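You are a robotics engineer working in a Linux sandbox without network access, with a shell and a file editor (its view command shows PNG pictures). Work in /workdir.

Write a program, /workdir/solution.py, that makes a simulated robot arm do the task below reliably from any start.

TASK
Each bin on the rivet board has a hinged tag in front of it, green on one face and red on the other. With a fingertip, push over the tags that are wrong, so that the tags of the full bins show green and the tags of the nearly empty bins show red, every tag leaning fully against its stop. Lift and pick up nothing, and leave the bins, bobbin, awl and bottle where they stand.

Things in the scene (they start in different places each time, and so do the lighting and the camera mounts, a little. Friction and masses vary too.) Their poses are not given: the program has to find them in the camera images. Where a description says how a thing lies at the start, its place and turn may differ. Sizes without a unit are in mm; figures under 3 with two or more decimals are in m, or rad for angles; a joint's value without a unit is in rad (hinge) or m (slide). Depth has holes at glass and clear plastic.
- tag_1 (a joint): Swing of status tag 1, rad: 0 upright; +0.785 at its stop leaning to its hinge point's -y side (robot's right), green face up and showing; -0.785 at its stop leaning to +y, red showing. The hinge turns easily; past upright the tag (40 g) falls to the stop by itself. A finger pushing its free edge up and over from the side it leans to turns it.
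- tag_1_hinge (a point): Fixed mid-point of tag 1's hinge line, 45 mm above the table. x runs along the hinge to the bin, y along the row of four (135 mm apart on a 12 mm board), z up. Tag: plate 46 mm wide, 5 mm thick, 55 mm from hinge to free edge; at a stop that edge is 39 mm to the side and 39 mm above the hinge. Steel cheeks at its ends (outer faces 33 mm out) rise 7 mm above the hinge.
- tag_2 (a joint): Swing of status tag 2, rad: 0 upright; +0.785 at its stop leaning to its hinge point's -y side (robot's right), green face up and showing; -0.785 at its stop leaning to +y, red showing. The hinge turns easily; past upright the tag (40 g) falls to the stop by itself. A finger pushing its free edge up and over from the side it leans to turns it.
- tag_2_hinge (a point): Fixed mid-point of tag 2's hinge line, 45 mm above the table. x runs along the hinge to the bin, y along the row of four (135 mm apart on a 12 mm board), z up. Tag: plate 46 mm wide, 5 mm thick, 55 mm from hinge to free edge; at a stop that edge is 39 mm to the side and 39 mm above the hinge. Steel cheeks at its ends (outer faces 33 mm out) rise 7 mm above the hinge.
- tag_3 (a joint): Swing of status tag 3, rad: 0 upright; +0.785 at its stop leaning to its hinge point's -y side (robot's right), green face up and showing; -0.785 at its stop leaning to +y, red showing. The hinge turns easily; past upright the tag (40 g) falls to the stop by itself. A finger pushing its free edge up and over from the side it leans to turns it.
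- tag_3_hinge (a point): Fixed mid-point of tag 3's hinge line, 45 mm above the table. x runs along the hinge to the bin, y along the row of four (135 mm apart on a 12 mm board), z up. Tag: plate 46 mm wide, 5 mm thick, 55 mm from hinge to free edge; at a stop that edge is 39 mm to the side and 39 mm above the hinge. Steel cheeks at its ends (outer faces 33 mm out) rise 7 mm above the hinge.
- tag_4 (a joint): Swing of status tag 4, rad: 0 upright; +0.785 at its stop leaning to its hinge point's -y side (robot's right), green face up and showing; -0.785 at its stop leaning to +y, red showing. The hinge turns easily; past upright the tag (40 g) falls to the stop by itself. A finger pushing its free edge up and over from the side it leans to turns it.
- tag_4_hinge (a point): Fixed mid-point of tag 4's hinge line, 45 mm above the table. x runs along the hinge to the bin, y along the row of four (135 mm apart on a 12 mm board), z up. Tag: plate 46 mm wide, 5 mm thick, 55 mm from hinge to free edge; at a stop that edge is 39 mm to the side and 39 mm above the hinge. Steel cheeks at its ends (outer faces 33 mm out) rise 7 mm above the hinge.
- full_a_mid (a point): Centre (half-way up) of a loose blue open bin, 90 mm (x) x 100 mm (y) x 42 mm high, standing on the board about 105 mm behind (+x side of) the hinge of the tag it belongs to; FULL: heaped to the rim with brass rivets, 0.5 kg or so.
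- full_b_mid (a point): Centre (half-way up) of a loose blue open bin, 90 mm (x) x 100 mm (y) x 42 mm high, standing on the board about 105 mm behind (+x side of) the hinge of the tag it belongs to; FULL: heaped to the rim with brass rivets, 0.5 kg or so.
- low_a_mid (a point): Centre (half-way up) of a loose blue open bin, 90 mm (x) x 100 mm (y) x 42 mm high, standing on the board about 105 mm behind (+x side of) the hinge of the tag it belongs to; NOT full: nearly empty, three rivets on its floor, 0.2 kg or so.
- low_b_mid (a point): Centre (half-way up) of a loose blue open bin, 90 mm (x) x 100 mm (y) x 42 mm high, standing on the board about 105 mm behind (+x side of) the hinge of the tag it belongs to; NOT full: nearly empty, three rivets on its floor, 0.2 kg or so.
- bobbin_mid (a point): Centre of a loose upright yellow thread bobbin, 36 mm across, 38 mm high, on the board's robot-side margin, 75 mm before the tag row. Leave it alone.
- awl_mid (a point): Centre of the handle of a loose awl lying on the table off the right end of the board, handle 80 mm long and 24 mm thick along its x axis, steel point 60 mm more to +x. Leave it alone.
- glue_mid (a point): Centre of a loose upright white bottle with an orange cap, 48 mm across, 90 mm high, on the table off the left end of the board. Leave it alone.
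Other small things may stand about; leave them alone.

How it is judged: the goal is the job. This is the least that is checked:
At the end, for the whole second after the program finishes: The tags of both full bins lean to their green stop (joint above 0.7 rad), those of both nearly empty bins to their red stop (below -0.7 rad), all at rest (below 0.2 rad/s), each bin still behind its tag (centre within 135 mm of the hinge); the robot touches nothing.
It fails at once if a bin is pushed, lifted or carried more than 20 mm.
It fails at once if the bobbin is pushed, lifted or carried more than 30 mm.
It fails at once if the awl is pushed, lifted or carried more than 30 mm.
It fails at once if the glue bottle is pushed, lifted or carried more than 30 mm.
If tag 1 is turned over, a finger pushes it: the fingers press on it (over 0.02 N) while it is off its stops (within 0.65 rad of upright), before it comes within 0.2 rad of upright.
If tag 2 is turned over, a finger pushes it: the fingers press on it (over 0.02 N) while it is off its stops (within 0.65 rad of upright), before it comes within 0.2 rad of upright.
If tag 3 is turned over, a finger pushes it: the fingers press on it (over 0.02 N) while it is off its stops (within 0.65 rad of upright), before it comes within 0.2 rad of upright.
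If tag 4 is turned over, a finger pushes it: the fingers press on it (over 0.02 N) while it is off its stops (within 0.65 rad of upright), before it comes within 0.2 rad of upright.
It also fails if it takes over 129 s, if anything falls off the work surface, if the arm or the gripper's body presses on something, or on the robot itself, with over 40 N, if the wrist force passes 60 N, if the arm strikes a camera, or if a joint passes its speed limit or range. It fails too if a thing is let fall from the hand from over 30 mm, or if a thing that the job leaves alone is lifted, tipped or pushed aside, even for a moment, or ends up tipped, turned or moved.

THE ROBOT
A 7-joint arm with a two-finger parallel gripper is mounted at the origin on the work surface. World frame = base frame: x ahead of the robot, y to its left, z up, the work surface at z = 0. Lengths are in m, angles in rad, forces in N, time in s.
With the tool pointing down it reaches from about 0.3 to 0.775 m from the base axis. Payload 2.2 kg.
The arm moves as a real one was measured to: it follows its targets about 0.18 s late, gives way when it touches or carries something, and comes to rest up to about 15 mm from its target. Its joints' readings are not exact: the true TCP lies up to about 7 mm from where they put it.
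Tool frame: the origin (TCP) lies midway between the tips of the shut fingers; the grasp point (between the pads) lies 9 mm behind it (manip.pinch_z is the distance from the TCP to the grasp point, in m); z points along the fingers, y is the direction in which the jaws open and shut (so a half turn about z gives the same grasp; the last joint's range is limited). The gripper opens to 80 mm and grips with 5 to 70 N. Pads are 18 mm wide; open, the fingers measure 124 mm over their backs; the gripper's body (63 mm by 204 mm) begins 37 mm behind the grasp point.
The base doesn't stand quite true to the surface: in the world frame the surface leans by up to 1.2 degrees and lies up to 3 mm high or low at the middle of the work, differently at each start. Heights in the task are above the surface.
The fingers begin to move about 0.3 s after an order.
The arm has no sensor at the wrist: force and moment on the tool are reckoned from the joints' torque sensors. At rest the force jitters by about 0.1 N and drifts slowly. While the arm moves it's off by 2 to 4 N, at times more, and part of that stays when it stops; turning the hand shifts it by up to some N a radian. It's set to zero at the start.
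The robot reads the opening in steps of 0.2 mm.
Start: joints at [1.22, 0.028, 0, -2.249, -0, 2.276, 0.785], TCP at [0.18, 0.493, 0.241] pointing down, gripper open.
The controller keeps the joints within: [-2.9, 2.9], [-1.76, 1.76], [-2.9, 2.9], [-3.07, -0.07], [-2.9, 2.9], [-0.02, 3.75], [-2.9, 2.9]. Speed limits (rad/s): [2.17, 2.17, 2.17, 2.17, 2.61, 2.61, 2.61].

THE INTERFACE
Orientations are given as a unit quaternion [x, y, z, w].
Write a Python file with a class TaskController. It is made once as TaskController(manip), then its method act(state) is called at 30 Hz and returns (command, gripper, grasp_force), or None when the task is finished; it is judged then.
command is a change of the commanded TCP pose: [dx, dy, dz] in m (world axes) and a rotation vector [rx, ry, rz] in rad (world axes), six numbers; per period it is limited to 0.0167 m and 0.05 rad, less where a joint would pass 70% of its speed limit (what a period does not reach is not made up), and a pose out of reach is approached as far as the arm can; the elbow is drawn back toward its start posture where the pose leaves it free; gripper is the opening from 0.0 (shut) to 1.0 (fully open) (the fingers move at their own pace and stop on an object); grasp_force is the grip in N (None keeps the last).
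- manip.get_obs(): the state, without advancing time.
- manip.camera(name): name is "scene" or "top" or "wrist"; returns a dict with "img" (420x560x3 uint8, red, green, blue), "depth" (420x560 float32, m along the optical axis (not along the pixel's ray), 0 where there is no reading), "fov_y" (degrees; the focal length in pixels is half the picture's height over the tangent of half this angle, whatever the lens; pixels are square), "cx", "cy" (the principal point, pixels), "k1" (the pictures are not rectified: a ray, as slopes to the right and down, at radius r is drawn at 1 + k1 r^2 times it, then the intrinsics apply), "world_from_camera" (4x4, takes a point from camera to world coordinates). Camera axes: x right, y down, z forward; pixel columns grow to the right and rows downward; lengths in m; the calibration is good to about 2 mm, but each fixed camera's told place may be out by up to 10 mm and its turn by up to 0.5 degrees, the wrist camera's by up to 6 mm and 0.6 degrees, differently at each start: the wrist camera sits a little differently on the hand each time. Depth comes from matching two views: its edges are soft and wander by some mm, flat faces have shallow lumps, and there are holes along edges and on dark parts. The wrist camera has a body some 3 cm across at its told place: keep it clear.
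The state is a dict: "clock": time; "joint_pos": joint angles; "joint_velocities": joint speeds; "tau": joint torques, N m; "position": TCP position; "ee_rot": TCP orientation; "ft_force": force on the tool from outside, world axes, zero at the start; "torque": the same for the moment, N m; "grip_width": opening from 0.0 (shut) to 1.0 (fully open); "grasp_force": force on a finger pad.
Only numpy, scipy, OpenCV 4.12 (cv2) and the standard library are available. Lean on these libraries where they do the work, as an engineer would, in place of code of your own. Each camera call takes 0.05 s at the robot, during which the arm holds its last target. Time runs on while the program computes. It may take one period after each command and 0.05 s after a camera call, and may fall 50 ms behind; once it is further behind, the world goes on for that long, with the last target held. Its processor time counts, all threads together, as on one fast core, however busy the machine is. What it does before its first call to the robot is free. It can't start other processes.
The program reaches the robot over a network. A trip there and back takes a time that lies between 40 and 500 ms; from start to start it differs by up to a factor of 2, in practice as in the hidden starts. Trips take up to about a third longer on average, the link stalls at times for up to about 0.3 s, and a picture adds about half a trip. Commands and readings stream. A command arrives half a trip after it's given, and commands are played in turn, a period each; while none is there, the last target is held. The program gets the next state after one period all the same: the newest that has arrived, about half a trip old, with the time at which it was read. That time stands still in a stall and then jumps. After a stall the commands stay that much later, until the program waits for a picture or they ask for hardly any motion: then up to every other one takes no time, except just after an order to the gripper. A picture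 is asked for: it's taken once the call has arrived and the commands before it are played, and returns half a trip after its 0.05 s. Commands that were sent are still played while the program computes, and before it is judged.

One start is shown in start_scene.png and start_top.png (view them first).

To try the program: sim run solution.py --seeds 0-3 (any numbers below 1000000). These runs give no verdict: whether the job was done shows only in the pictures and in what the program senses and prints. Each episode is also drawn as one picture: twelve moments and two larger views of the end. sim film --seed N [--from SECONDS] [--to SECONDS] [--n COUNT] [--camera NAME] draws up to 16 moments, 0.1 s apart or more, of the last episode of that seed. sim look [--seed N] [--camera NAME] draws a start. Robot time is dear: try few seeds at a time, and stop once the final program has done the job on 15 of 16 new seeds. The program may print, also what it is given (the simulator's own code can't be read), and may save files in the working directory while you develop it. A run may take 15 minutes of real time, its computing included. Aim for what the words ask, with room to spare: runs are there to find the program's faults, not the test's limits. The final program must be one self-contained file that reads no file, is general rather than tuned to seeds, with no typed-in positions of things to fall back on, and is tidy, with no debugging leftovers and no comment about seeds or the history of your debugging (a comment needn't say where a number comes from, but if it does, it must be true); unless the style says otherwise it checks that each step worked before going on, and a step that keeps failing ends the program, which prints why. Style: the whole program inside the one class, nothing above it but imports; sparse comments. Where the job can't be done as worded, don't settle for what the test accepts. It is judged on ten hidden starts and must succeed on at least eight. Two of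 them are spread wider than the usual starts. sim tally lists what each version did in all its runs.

View /workdir/start_scene.png

View /workdir/start_top.png

```bash
cd /workdir; ls -la; sim --help; sim run --help; sim look --help; sim film --help; nproc; python3 -c "import matplotlib"
```

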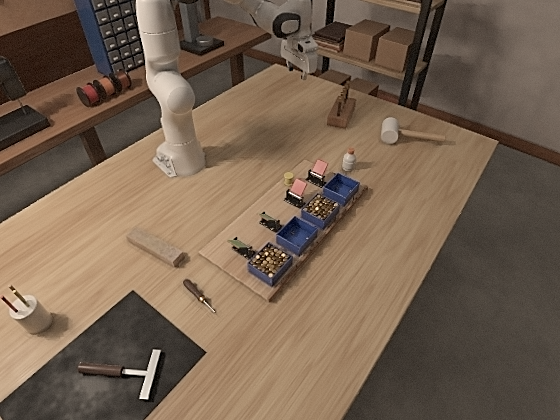

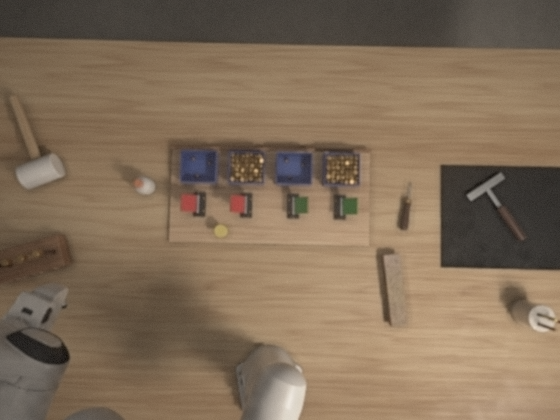

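```text
total 656
drwxr-xr-x  3 agent agent   4096 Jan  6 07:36 .
drwxr-xr-x 23 root  root    4096 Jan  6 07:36 ..
drwxr-xr-x  2 agent agent   4096 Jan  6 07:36 pics
-rw-r--r--  1 agent agent 369859 Jan  1  1970 start_scene.png
-rw-r--r--  1 agent agent 282689 Jan  1  1970 start_top.png
usage: sim [-h] {run,look,film,tally} ...

positional arguments:
  {run,look,film,tally}

options:
  -h, --help            show this help message and exit
usage: sim run [-h] [--seeds SEEDS] [--film] program

positional arguments:
  program

options:
  -h, --help     show this help message and exit
  --seeds SEEDS
  --film
usage: sim look [-h] [--seed SEED] [--camera CAMERA]

options:
  -h, --help       show this help message and exit
  --seed SEED
  --camera CAMERA
usage: sim film [-h] [--seed SEED] [--from START] [--to STOP] [--n N]
                [--camera CAMERA]

options:
  -h, --help       show this help message and exit
  --seed SEED
  --from START
  --to STOP
  --n N
  --camera CAMERA
4
Traceback (most recent call last):
  File "<string>", line 1, in <module>
    import matplotlib
ModuleNotFoundError: No module named 'matplotlib'
```

```bash
cd /workdir; mkdir -p d; cat > grab.py <<'E'
import numpy as np, pickle, time
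class TaskController:
    def __init__(s, manip):
        s.m=manip
    def act(s, st):
        o={n:s.m.camera(n) for n in ("top","scene","wrist")}
        o['st']=st
        print(st, s.m.pinch_z, [a for a in dir(s.m) if a[0]!='_'])
        for n in ("top","scene","wrist"): print(n,{k:v for k,v in o[n].items() if k not in('img','depth')})
        pickle.dump(o,open('d/g%d.pkl'%(time.time()*1000%1e8),'wb'))
        return None
E
sim run grab.py --seeds 0-3; ls d pics
```

```text
seed 0: ran (2.94 s)
  peaks (forces smoothed over 0.04 s; joint_speed as a share of its limit): {'wrist_N': 0.06, 'joint_speed': 0.0}
  printed:
    {'clock': 0.0, 'joint_pos': array([ 1.21989511e+00,  2.66616915e-02,  1.09371366e-04, -2.24793615e+00,
           -3.55697381e-07,  2.27616207e+00,  7.85409401e-01]), 'joint_velocities': array([-0.00185106, -0.00064665, -0.0014556 , -0.00035706,  0.00111822,
            0.00252677,  0.00028374]), 'tau': array([ -0.14244497, -29.13089575,  -0.08307938,  20.58627608,
             0.47220065,   2.19482399,   0.22088733]), 'position': array([0.18054284, 0.49338665, 0.24202896]), 'ee_rot': array([ 8.19649980e-01,  5.72864119e-01,  6.40299047e-04, -4.49138416e-04]), 'ft_force': array([0., 0., 0.]), 'torque': array([-0.00156379, -0.00101152, -0.00235219]), 'grasp_force': 0.0, 'grip_width': 1.0002484472049689} 0.0088 ['MotionError', 'camera', 'get_obs', 'pinch_z']
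    top {'fov_y': 53.261669446320894, 'cx': 274.5274184883356, 'cy': 202.0824688700602, 'k1': 0.018010984094555035, 'world_from_camera': array([[-0.01019507, -0.9964794 ,  0.08321574,  0.40238992],
           [-0.99990471,  0.01093387,  0.0084272 , -0.03387965],
           [-0.0093074 , -0.0831219 , -0.99649592,  1.20492476],
           [ 0.        ,  0.        ,  0.        ,  1.        ]])}
    scene {'fov_y': 59.8632163937038, 'cx': 281.70286981981735, 'cy': 210.44048826134403, 'k1': -0.07085478750453315, 'world_from_camera': array([[ 0.80555623,  0.42354134, -0.41435721,  0.97502891],
           [ 0.59247667, -0.56738974,  0.57187436, -0.6898098 ],
           [ 0.00711041, -0.70617393, -0.7080027 ,  0.9094321 ],
           [ 0.        ,  0.        ,  0.        ,  1.        ]])}
    wrist {'fov_y': 67.6236250021727, 'cx': 273.55003014521986, 'cy': 206.59094899546992, 'k1': 0.012934509235417167, 'world_from_camera': array([[ 9.39047724e-01, -3.18066608e-01, -1.30472239e-01,
             2.27171572e-01],
           [-3.43785654e-01, -8.67805412e-01, -3.58782930e-01,
             5.64702864e-01],
           [ 8.92354188e-04,  3.81768778e-01, -9.24257434e-01,
             3.34026056e-01],
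           [ 0.00000000e+00,  0.00000000e+00,  0.00000000e+00,
             1.00000000e+00]])}
seed 1: ran (3.03 s)
  peaks (forces smoothed over 0.04 s; joint_speed as a share of its limit): {'wrist_N': 0.05, 'joint_speed': 0.0}
  printed:
    {'clock': 0.0, 'joint_pos': array([ 1.21990113e+00,  2.66762992e-02,  1.01455736e-04, -2.24793853e+00,
            1.43869580e-06,  2.27617987e+00,  7.85397725e-01]), 'joint_velocities': array([-0.00157325,  0.0007224 ,  0.00210927,  0.00192545,  0.00101179,
            0.00099129,  0.00080448]), 'tau': array([ -0.48178053, -28.72788315,  -0.40378101,  20.78797739,
             0.50203284,   2.23397172,   0.2201433 ]), 'position': array([0.18054416, 0.49338787, 0.24202183]), 'ee_rot': array([ 8.19647510e-01,  5.72867652e-01,  6.40302814e-04, -4.49840708e-04]), 'ft_force': array([0., 0., 0.]), 'torque': array([ 0.00232116, -0.00531071,  0.00157123]), 'grasp_force': 0.0, 'grip_width': 1.0002484472049689} 0.0088 ['MotionError', 'camera', 'get_obs', 'pinch_z']
    top {'fov_y': 53.261669446320894, 'cx': 274.5274184883356, 'cy': 202.0824688700602, 'k1': 0.018010984094555035, 'world_from_camera': array([[-0.02005175, -0.99682289,  0.07708477,  0.39974892],
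           [-0.99979185,  0.02028241,  0.00221054, -0.00704446],
           [-0.00376698, -0.0770244 , -0.99702209,  1.22176249],
           [ 0.        ,  0.        ,  0.        ,  1.        ]])}
    scene {'fov_y': 59.8632163937038, 'cx': 281.70286981981735, 'cy': 210.44048826134403, 'k1': -0.07085478750453315, 'world_from_camera': array([[ 0.81189836,  0.39618228, -0.42878977,  0.99360159],
           [ 0.58377038, -0.55820024,  0.58959701, -0.69893904],
           [-0.00576267, -0.72900761, -0.68448134,  0.86456346],
           [ 0.        ,  0.        ,  0.        ,  1.        ]])}
    wrist {'fov_y': 67.6236250021727, 'cx': 273.55003014521986, 'cy': 206.59094899546992, 'k1': 0.012934509235417167, 'world_from_camera': array([[ 9.39047719e-01, -3.18066105e-01, -1.30473503e-01,
             2.27169009e-01],
           [-3.43785669e-01, -8.67804100e-01, -3.58786089e-01,
             5.64705124e-01],
           [ 8.92253422e-04,  3.81772179e-01, -9.24256029e-01,
             3.34019185e-01],
           [ 0.00000000e+00,  0.00000000e+00,  0.00000000e+00,
             1.00000000e+00]])}
seed 2: ran (3.26 s)
  peaks (forces smoothed over 0.04 s; joint_speed as a share of its limit): {'wrist_N': 0.05, 'joint_speed': 0.0}
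  printed:
    {'clock': 0.0, 'joint_pos': array([ 1.21990896e+00,  2.66644995e-02,  9.75961804e-05, -2.24793778e+00,
           -5.00590932e-06,  2.27618141e+00,  7.85401306e-01]), 'joint_velocities': array([ 0.00114968,  0.00054806,  0.00125631, -0.00195451,  0.00080769,
           -0.00021633,  0.00029393]), 'tau': array([-5.85973588e-02, -2.92145904e+01, -2.36139970e-02,  2.05445708e+01,
            4.75861220e-01,  2.18915441e+00,  1.96873076e-01]), 'position': array([0.18054346, 0.49338995, 0.24202849]), 'ee_rot': array([ 8.19646199e-01,  5.72869518e-01,  6.47509713e-04, -4.51822726e-04]), 'ft_force': array([0., 0., 0.]), 'torque': array([ 0.00058458,  0.00304978, -0.00166102]), 'grasp_force': 0.0, 'grip_width': 1.0002484472049689} 0.0088 ['MotionError', 'camera', 'get_obs', 'pinch_z']
    top {'fov_y': 53.261669446320894, 'cx': 274.5274184883356, 'cy': 202.0824688700602, 'k1': 0.018010984094555035, 'world_from_camera': array([[ 0.01386793, -0.99545405,  0.09422803,  0.39013089],
           [-0.99984109, -0.01486109, -0.00984633, -0.0104033 ],
           [ 0.0112019 , -0.09407651, -0.99550195,  1.22925991],
           [ 0.        ,  0.        ,  0.        ,  1.        ]])}
    scene {'fov_y': 59.8632163937038, 'cx': 281.70286981981735, 'cy': 210.44048826134403, 'k1': -0.07085478750453315, 'world_from_camera': array([[ 0.80418718,  0.41941379, -0.42115917,  0.98958524],
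           [ 0.59436004, -0.57266199,  0.5646188 , -0.68264498],
           [-0.00437294, -0.70437939, -0.70981023,  0.88816559],
           [ 0.        ,  0.        ,  0.        ,  1.        ]])}
    wrist {'fov_y': 67.6236250021727, 'cx': 273.55003014521986, 'cy': 206.59094899546992, 'k1': 0.012934509235417167, 'world_from_camera': array([[ 9.39045200e-01, -3.18073152e-01, -1.30474451e-01,
             2.27178085e-01],
           [-3.43792548e-01, -8.67803343e-01, -3.58781330e-01,
             5.64701588e-01],
           [ 8.92544331e-04,  3.81768029e-01, -9.24257743e-01,
             3.34023728e-01],
           [ 0.00000000e+00,  0.00000000e+00,  0.00000000e+00,
             1.00000000e+00]])}
seed 3: ran (3.45 s)
  peaks (forces smoothed over 0.04 s; joint_speed as a share of its limit): {'wrist_N': 0.06, 'joint_speed': 0.0}
  printed:
    {'clock': 0.0, 'joint_pos': array([ 1.21988482e+00,  2.66630812e-02,  1.87583819e-05, -2.24793993e+00,
            9.50775260e-06,  2.27617451e+00,  7.85403371e-01]), 'joint_velocities': array([ 2.92306779e-04,  6.89716554e-04, -4.80118700e-04, -1.46985095e-03,
           -1.70874545e-04, -1.81227310e-03, -7.09677126e-05]), 'tau': array([  0.50560009, -29.15773132,   0.51816598,  20.54364635,
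             0.47053875,   2.20437207,   0.22346713]), 'position': array([0.18059216, 0.49336973, 0.24202769]), 'ee_rot': array([ 8.19678972e-01,  5.72822630e-01,  6.41840015e-04, -4.53274791e-04]), 'ft_force': array([0., 0., 0.]), 'torque': array([-0.00154483, -0.0021476 , -0.00328405]), 'grasp_force': 0.0, 'grip_width': 1.0002484472049689} 0.0088 ['MotionError', 'camera', 'get_obs', 'pinch_z']
    top {'fov_y': 53.261669446320894, 'cx': 274.5274184883356, 'cy': 202.0824688700602, 'k1': 0.018010984094555035, 'world_from_camera': array([[ 0.02372329, -0.9966307 ,  0.07851403,  0.38264504],
           [-0.99964963, -0.0227261 ,  0.01357006, -0.01695969],
           [-0.01174002, -0.07880844, -0.99682065,  1.22590026],
           [ 0.        ,  0.        ,  0.        ,  1.        ]])}
    scene {'fov_y': 59.8632163937038, 'cx': 281.70286981981735, 'cy': 210.44048826134403, 'k1': -0.07085478750453315, 'world_from_camera': array([[ 0.80068356,  0.44036821, -0.40617936,  0.97540031],
           [ 0.59889965, -0.57139246,  0.56109703, -0.68997944],
           [ 0.01500147, -0.69252184, -0.72124091,  0.90139289],
           [ 0.        ,  0.        ,  0.        ,  1.        ]])}
    wrist {'fov_y': 67.6236250021727, 'cx': 273.55003014521986, 'cy': 206.59094899546992, 'k1': 0.012934509235417167, 'world_from_camera': array([[ 9.39013915e-01, -3.18152754e-01, -1.30505526e-01,
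             2.27228372e-01],
           [-3.43877983e-01, -8.67773970e-01, -3.58770497e-01,
             5.64680408e-01],
           [ 8.94523158e-04,  3.81768466e-01, -9.24257560e-01,
             3.34023848e-01],
           [ 0.00000000e+00,  0.00000000e+00,  0.00000000e+00,
             1.00000000e+00]])}
4 run
d:
g21010789.pkl
g21010921.pkl
g21010941.pkl
g21010952.pkl

pics:
```

```bash
cd /workdir; cat > v.py <<'E'
import pickle,glob,cv2,numpy as np
rows=[]
for f in sorted(glob.glob('d/g*.pkl')):
    o=pickle.load(open(f,'rb'))
    c=o['top']
    im=c['img'][100:300,120:440,::-1]; d=c['depth'][100:300,120:440]
    dv=cv2.applyColorMap(np.clip((np.median(d)+0.02-d)/0.13*255,0,255).astype('uint8'),cv2.COLORMAP_JET); dv[d==0]=0
    rows.append(cv2.resize(np.hstack([im,dv]),None,fx=2.2,fy=2.2,interpolation=cv2.INTER_CUBIC))
cv2.imwrite('a.png',np.vstack(rows))
cv2.imwrite('b.png',o['wrist']['img'][...,::-1])
E
python3 v.py
```

View /workdir/a.png

View /workdir/b.png

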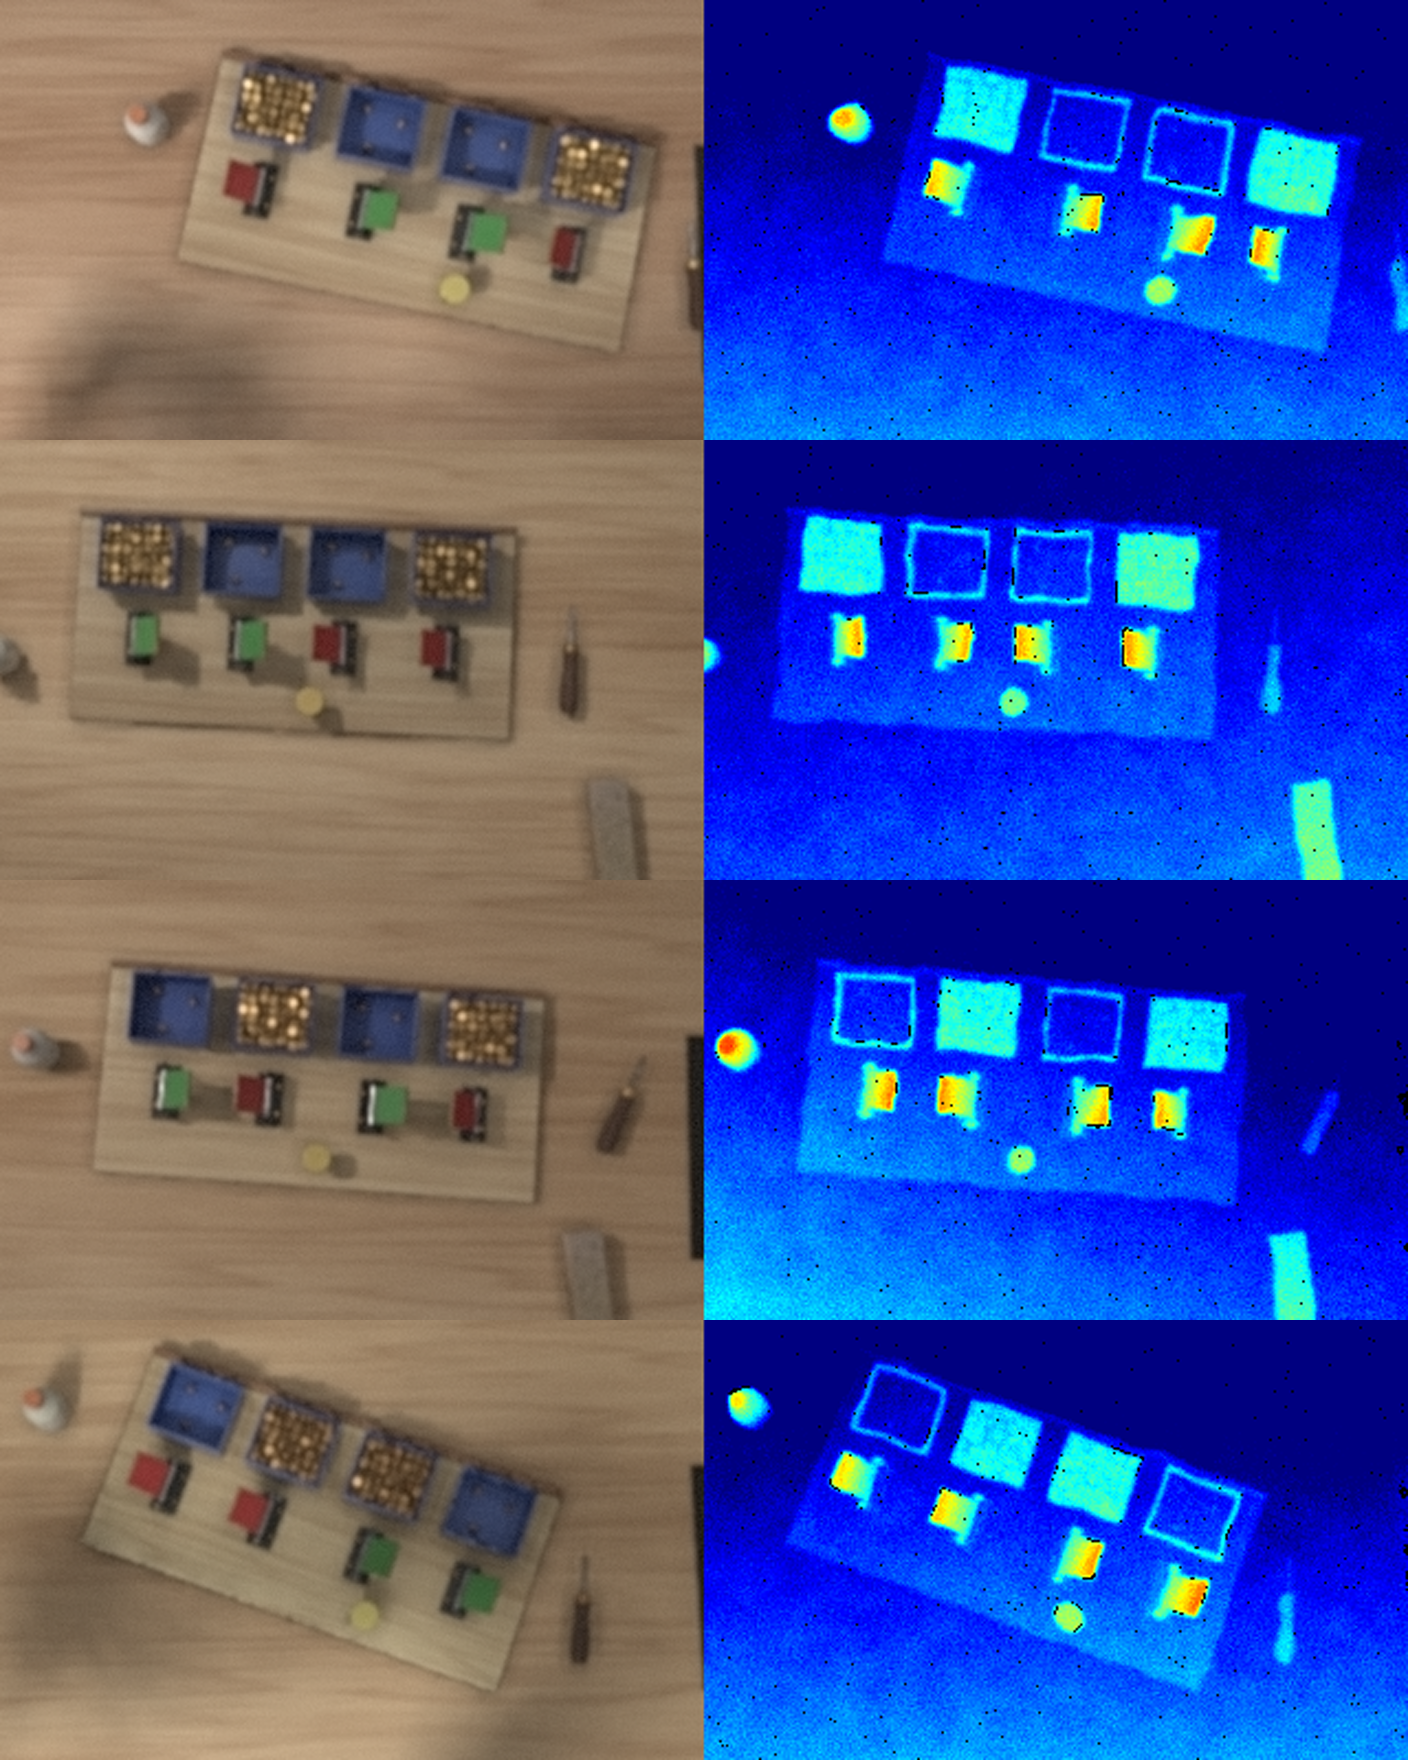

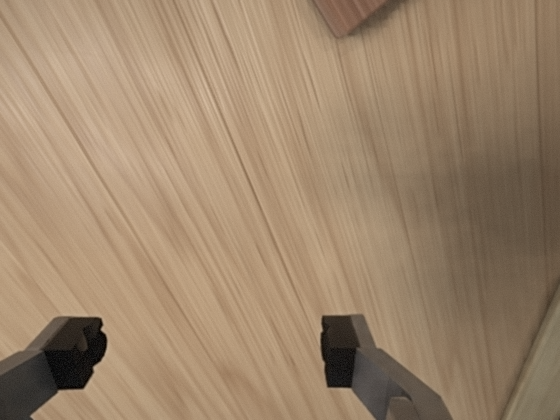

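```bash
cd /workdir; cat > base.py <<'E'
import itertools

import cv2
import numpy as np
from scipy.optimize import least_squares
from scipy.spatial.transform import Rotation


class TaskController:
    PITCH = 0.135
    def __init__(self, manip):
        self.manip = manip
        self.steps = self.run()

    def act(self, state):
        self.state = state
        return next(self.steps, None)

    @staticmethod
    def cloud(shot):
        depth = shot["depth"]
        rows, cols = depth.shape
        f = rows / 2 / np.tan(np.radians(shot["fov_y"]) / 2)
        K = np.array([[f, 0, shot["cx"]], [0, f, shot["cy"]], [0, 0, 1]])
        pixels = np.dstack(np.meshgrid(np.arange(cols), np.arange(rows))).astype(np.float32)
        rays = cv2.undistortPoints(pixels.reshape(-1, 1, 2), K, np.array([shot["k1"], 0, 0, 0]))
        local = np.dstack([rays.reshape(rows, cols, 2) * depth[..., None], depth])
        pose = shot["world_from_camera"]
        points = local @ pose[:3, :3].T + pose[:3, 3]
        points[depth <= 0] = np.nan
        return points

    @staticmethod
    def heights(points):
        p = points[::5, ::5].reshape(-1, 3)
        p = p[(np.abs(p[:, 2]) < 0.05) & (np.hypot(p[:, 0], p[:, 1]) < 0.9)]
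        A = np.c_[p[:, :2], np.ones(len(p))]
        plane = least_squares(lambda c: A @ c - p[:, 2], np.zeros(3), loss="cauchy", f_scale=0.002).x
        return points[..., 2] - points[..., :2] @ plane[:2] - plane[2], plane
E
cat > t.py <<'E'
import pickle,glob,cv2,numpy as np
from base import TaskController as T
for f in sorted(glob.glob('d/g*.pkl')):
    o=pickle.load(open(f,'rb')); c=o['top']
    P=T.cloud(c); h,pl=T.heights(P); print(pl)
    hsv=cv2.cvtColor(cv2.GaussianBlur(c['img'],(3,3),0),cv2.COLOR_RGB2HSV)
    m=((h>0.06)&(h<0.1)).astype('uint8')
    n,l,s,_=cv2.connectedComponentsWithStats(m)
    for i in range(1,n):
        if s[i,4]>30 and s[i,4]<600:
            k=l==i; print('  ',s[i,4],np.nanmean(P[k],0).round(3),np.percentile(h[k],95).round(3),np.median(c['img'][k],0),np.median(hsv[k],0))
    w=o['wrist']; Pw=T.cloud(w)
    from scipy.spatial.transform import Rotation as R
    L=(Pw-o['st']['position'])@R.from_quat(o['st']['ee_rot']).as_matrix()
    for sg in(1,-1):
        k=(w['depth']>0)&(w['depth']<0.16)&(L[...,1]*sg>0)&(L[...,2]>-0.018); print(k.sum(),np.percentile(L[k],[2,50,98],axis=0).round(4).tolist() if k.sum() else 0)
d=w['depth'];dv=cv2.applyColorMap(np.clip((d-0.07)/0.08*255,0,255).astype('uint8'),cv2.COLORMAP_JET); dv[d==0]=0
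cv2.imwrite('b.png',dv)
E
python3 t.py
```

View /workdir/b.png

```text
[-0.00141214  0.01218315  0.00545379]
   156 [0.629 0.218 0.082] 0.091 [171.5 127.5 111.5] [ 12.  55. 170.]
   161 [0.554 0.104 0.077] 0.081 [123.  55.  50.] [  3. 152. 123.]
   139 [ 0.512 -0.08   0.075] 0.082 [ 86. 131.  77.] [ 54. 103. 131.]
   181 [ 0.484 -0.212  0.074] 0.083 [ 87. 131.  79.] [ 55. 100. 131.]
   131 [ 0.467 -0.291  0.073] 0.082 [103.  48.  43.] [  3. 146. 102.]
   97 [0.328 0.617 0.09 ] 0.098 [96. 69. 47.] [ 12. 123.  97.]
   230 [0.044 0.038 0.085] 0.097 [160.5 147.5 135. ] [ 14.  43. 161.]
1907 [[-0.0292, 0.0428, -0.0178], [0.0043, 0.0482, -0.011], [0.0056, 0.0679, 0.0086]]
2410 [[-0.0268, -0.0615, -0.0178], [0.0034, -0.0393, -0.0112], [0.0054, -0.0366, 0.0073]]
[ 0.01889699 -0.00058336 -0.00922436]
   142 [0.504 0.241 0.074] 0.084 [ 85. 117.  73.] [ 52.   92.  117.5]
   130 [0.501 0.105 0.071] 0.08 [ 78. 113.  68.] [ 54.  97. 113.]
   148 [0.501 0.022 0.071] 0.082 [95. 41. 36.] [  3.  157.5  95. ]
   142 [ 0.497 -0.113  0.072] 0.081 [91.  41.  36.5] [  3.  154.5  92. ]
   148 [0.48  0.447 0.074] 0.09 [144. 111.  88.] [ 13.   74.  142.5]
   72 [0.317 0.608 0.073] 0.094 [72.5 55.  40.5] [ 13.  114.5  73.5]
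   237 [0.039 0.027 0.07 ] 0.098 [154. 145. 132.] [ 17.  36. 154.]
1767 [[-0.0249, 0.0409, -0.0178], [0.0079, 0.0466, -0.0115], [0.0092, 0.0664, 0.0058]]
2481 [[-0.0202, -0.0629, -0.0178], [0.0066, -0.0407, -0.0112], [0.0091, -0.0384, 0.0076]]
[0.00771384 0.01472112 0.00199984]
   138 [0.567 0.369 0.086] 0.09 [133.5 115.  104.5] [ 12.   63.  133.5]
   141 [0.515 0.179 0.08 ] 0.083 [ 81. 114.  72.] [ 53.  90. 114.]
   157 [0.511 0.097 0.078] 0.082 [92. 43. 38.] [  3. 150.  92.]
   148 [ 0.498 -0.089  0.076] 0.081 [ 80.  111.5  71. ] [ 53.   90.5 111. ]
   141 [ 0.496 -0.173  0.076] 0.083 [83. 37. 34.] [  2. 149.  83.]
   183 [0.322 0.646 0.092] 0.097 [87. 63. 44.] [ 13. 125.  90.]
   553 [ 0.19  -0.709  0.077] 0.095 [118. 111. 103.] [ 16.  37. 118.]
   240 [0.044 0.037 0.082] 0.098 [135. 125. 115.] [ 15.   40.5 135. ]
2896 [[-0.0289, 0.0412, -0.0178], [0.001, 0.0461, -0.0138], [0.0036, 0.0596, 0.0063]]
3814 [[-0.0224, -0.0586, -0.0177], [-0.001, -0.0426, -0.013], [0.0039, -0.0384, 0.0084]]
[-0.01863417  0.00632622  0.00399019]
   115 [0.678 0.376 0.067] 0.09 [157. 116.  97.] [ 14.  72. 157.]
   174 [0.586 0.242 0.066] 0.082 [132.  56.  51.] [  2. 156. 132.]
   162 [0.538 0.117 0.066] 0.081 [127.  54.  50.] [  2. 155. 127.]
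   146 [ 0.472 -0.058  0.066] 0.082 [59. 85. 50.] [ 52. 104.  85.]
   166 [ 0.422 -0.186  0.066] 0.082 [62. 93. 54.] [ 53. 105.  93.]
   87 [0.318 0.628 0.078] 0.097 [96. 70. 52.] [ 12. 113.  97.]
   54 [0.296 0.672 0.083] 0.099 [128.5  98.   73. ] [ 13.  111.5 129. ]
   216 [0.032 0.044 0.081] 0.096 [138.  119.5  98.5] [ 16.   68.  137.5]
1811 [[-0.0288, 0.0366, -0.0179], [0.0055, 0.0423, -0.0115], [0.0068, 0.061, 0.0114]]
2629 [[-0.0289, -0.0702, -0.0178], [0.0038, -0.0452, -0.0108], [0.0062, -0.0425, 0.0088]]
```

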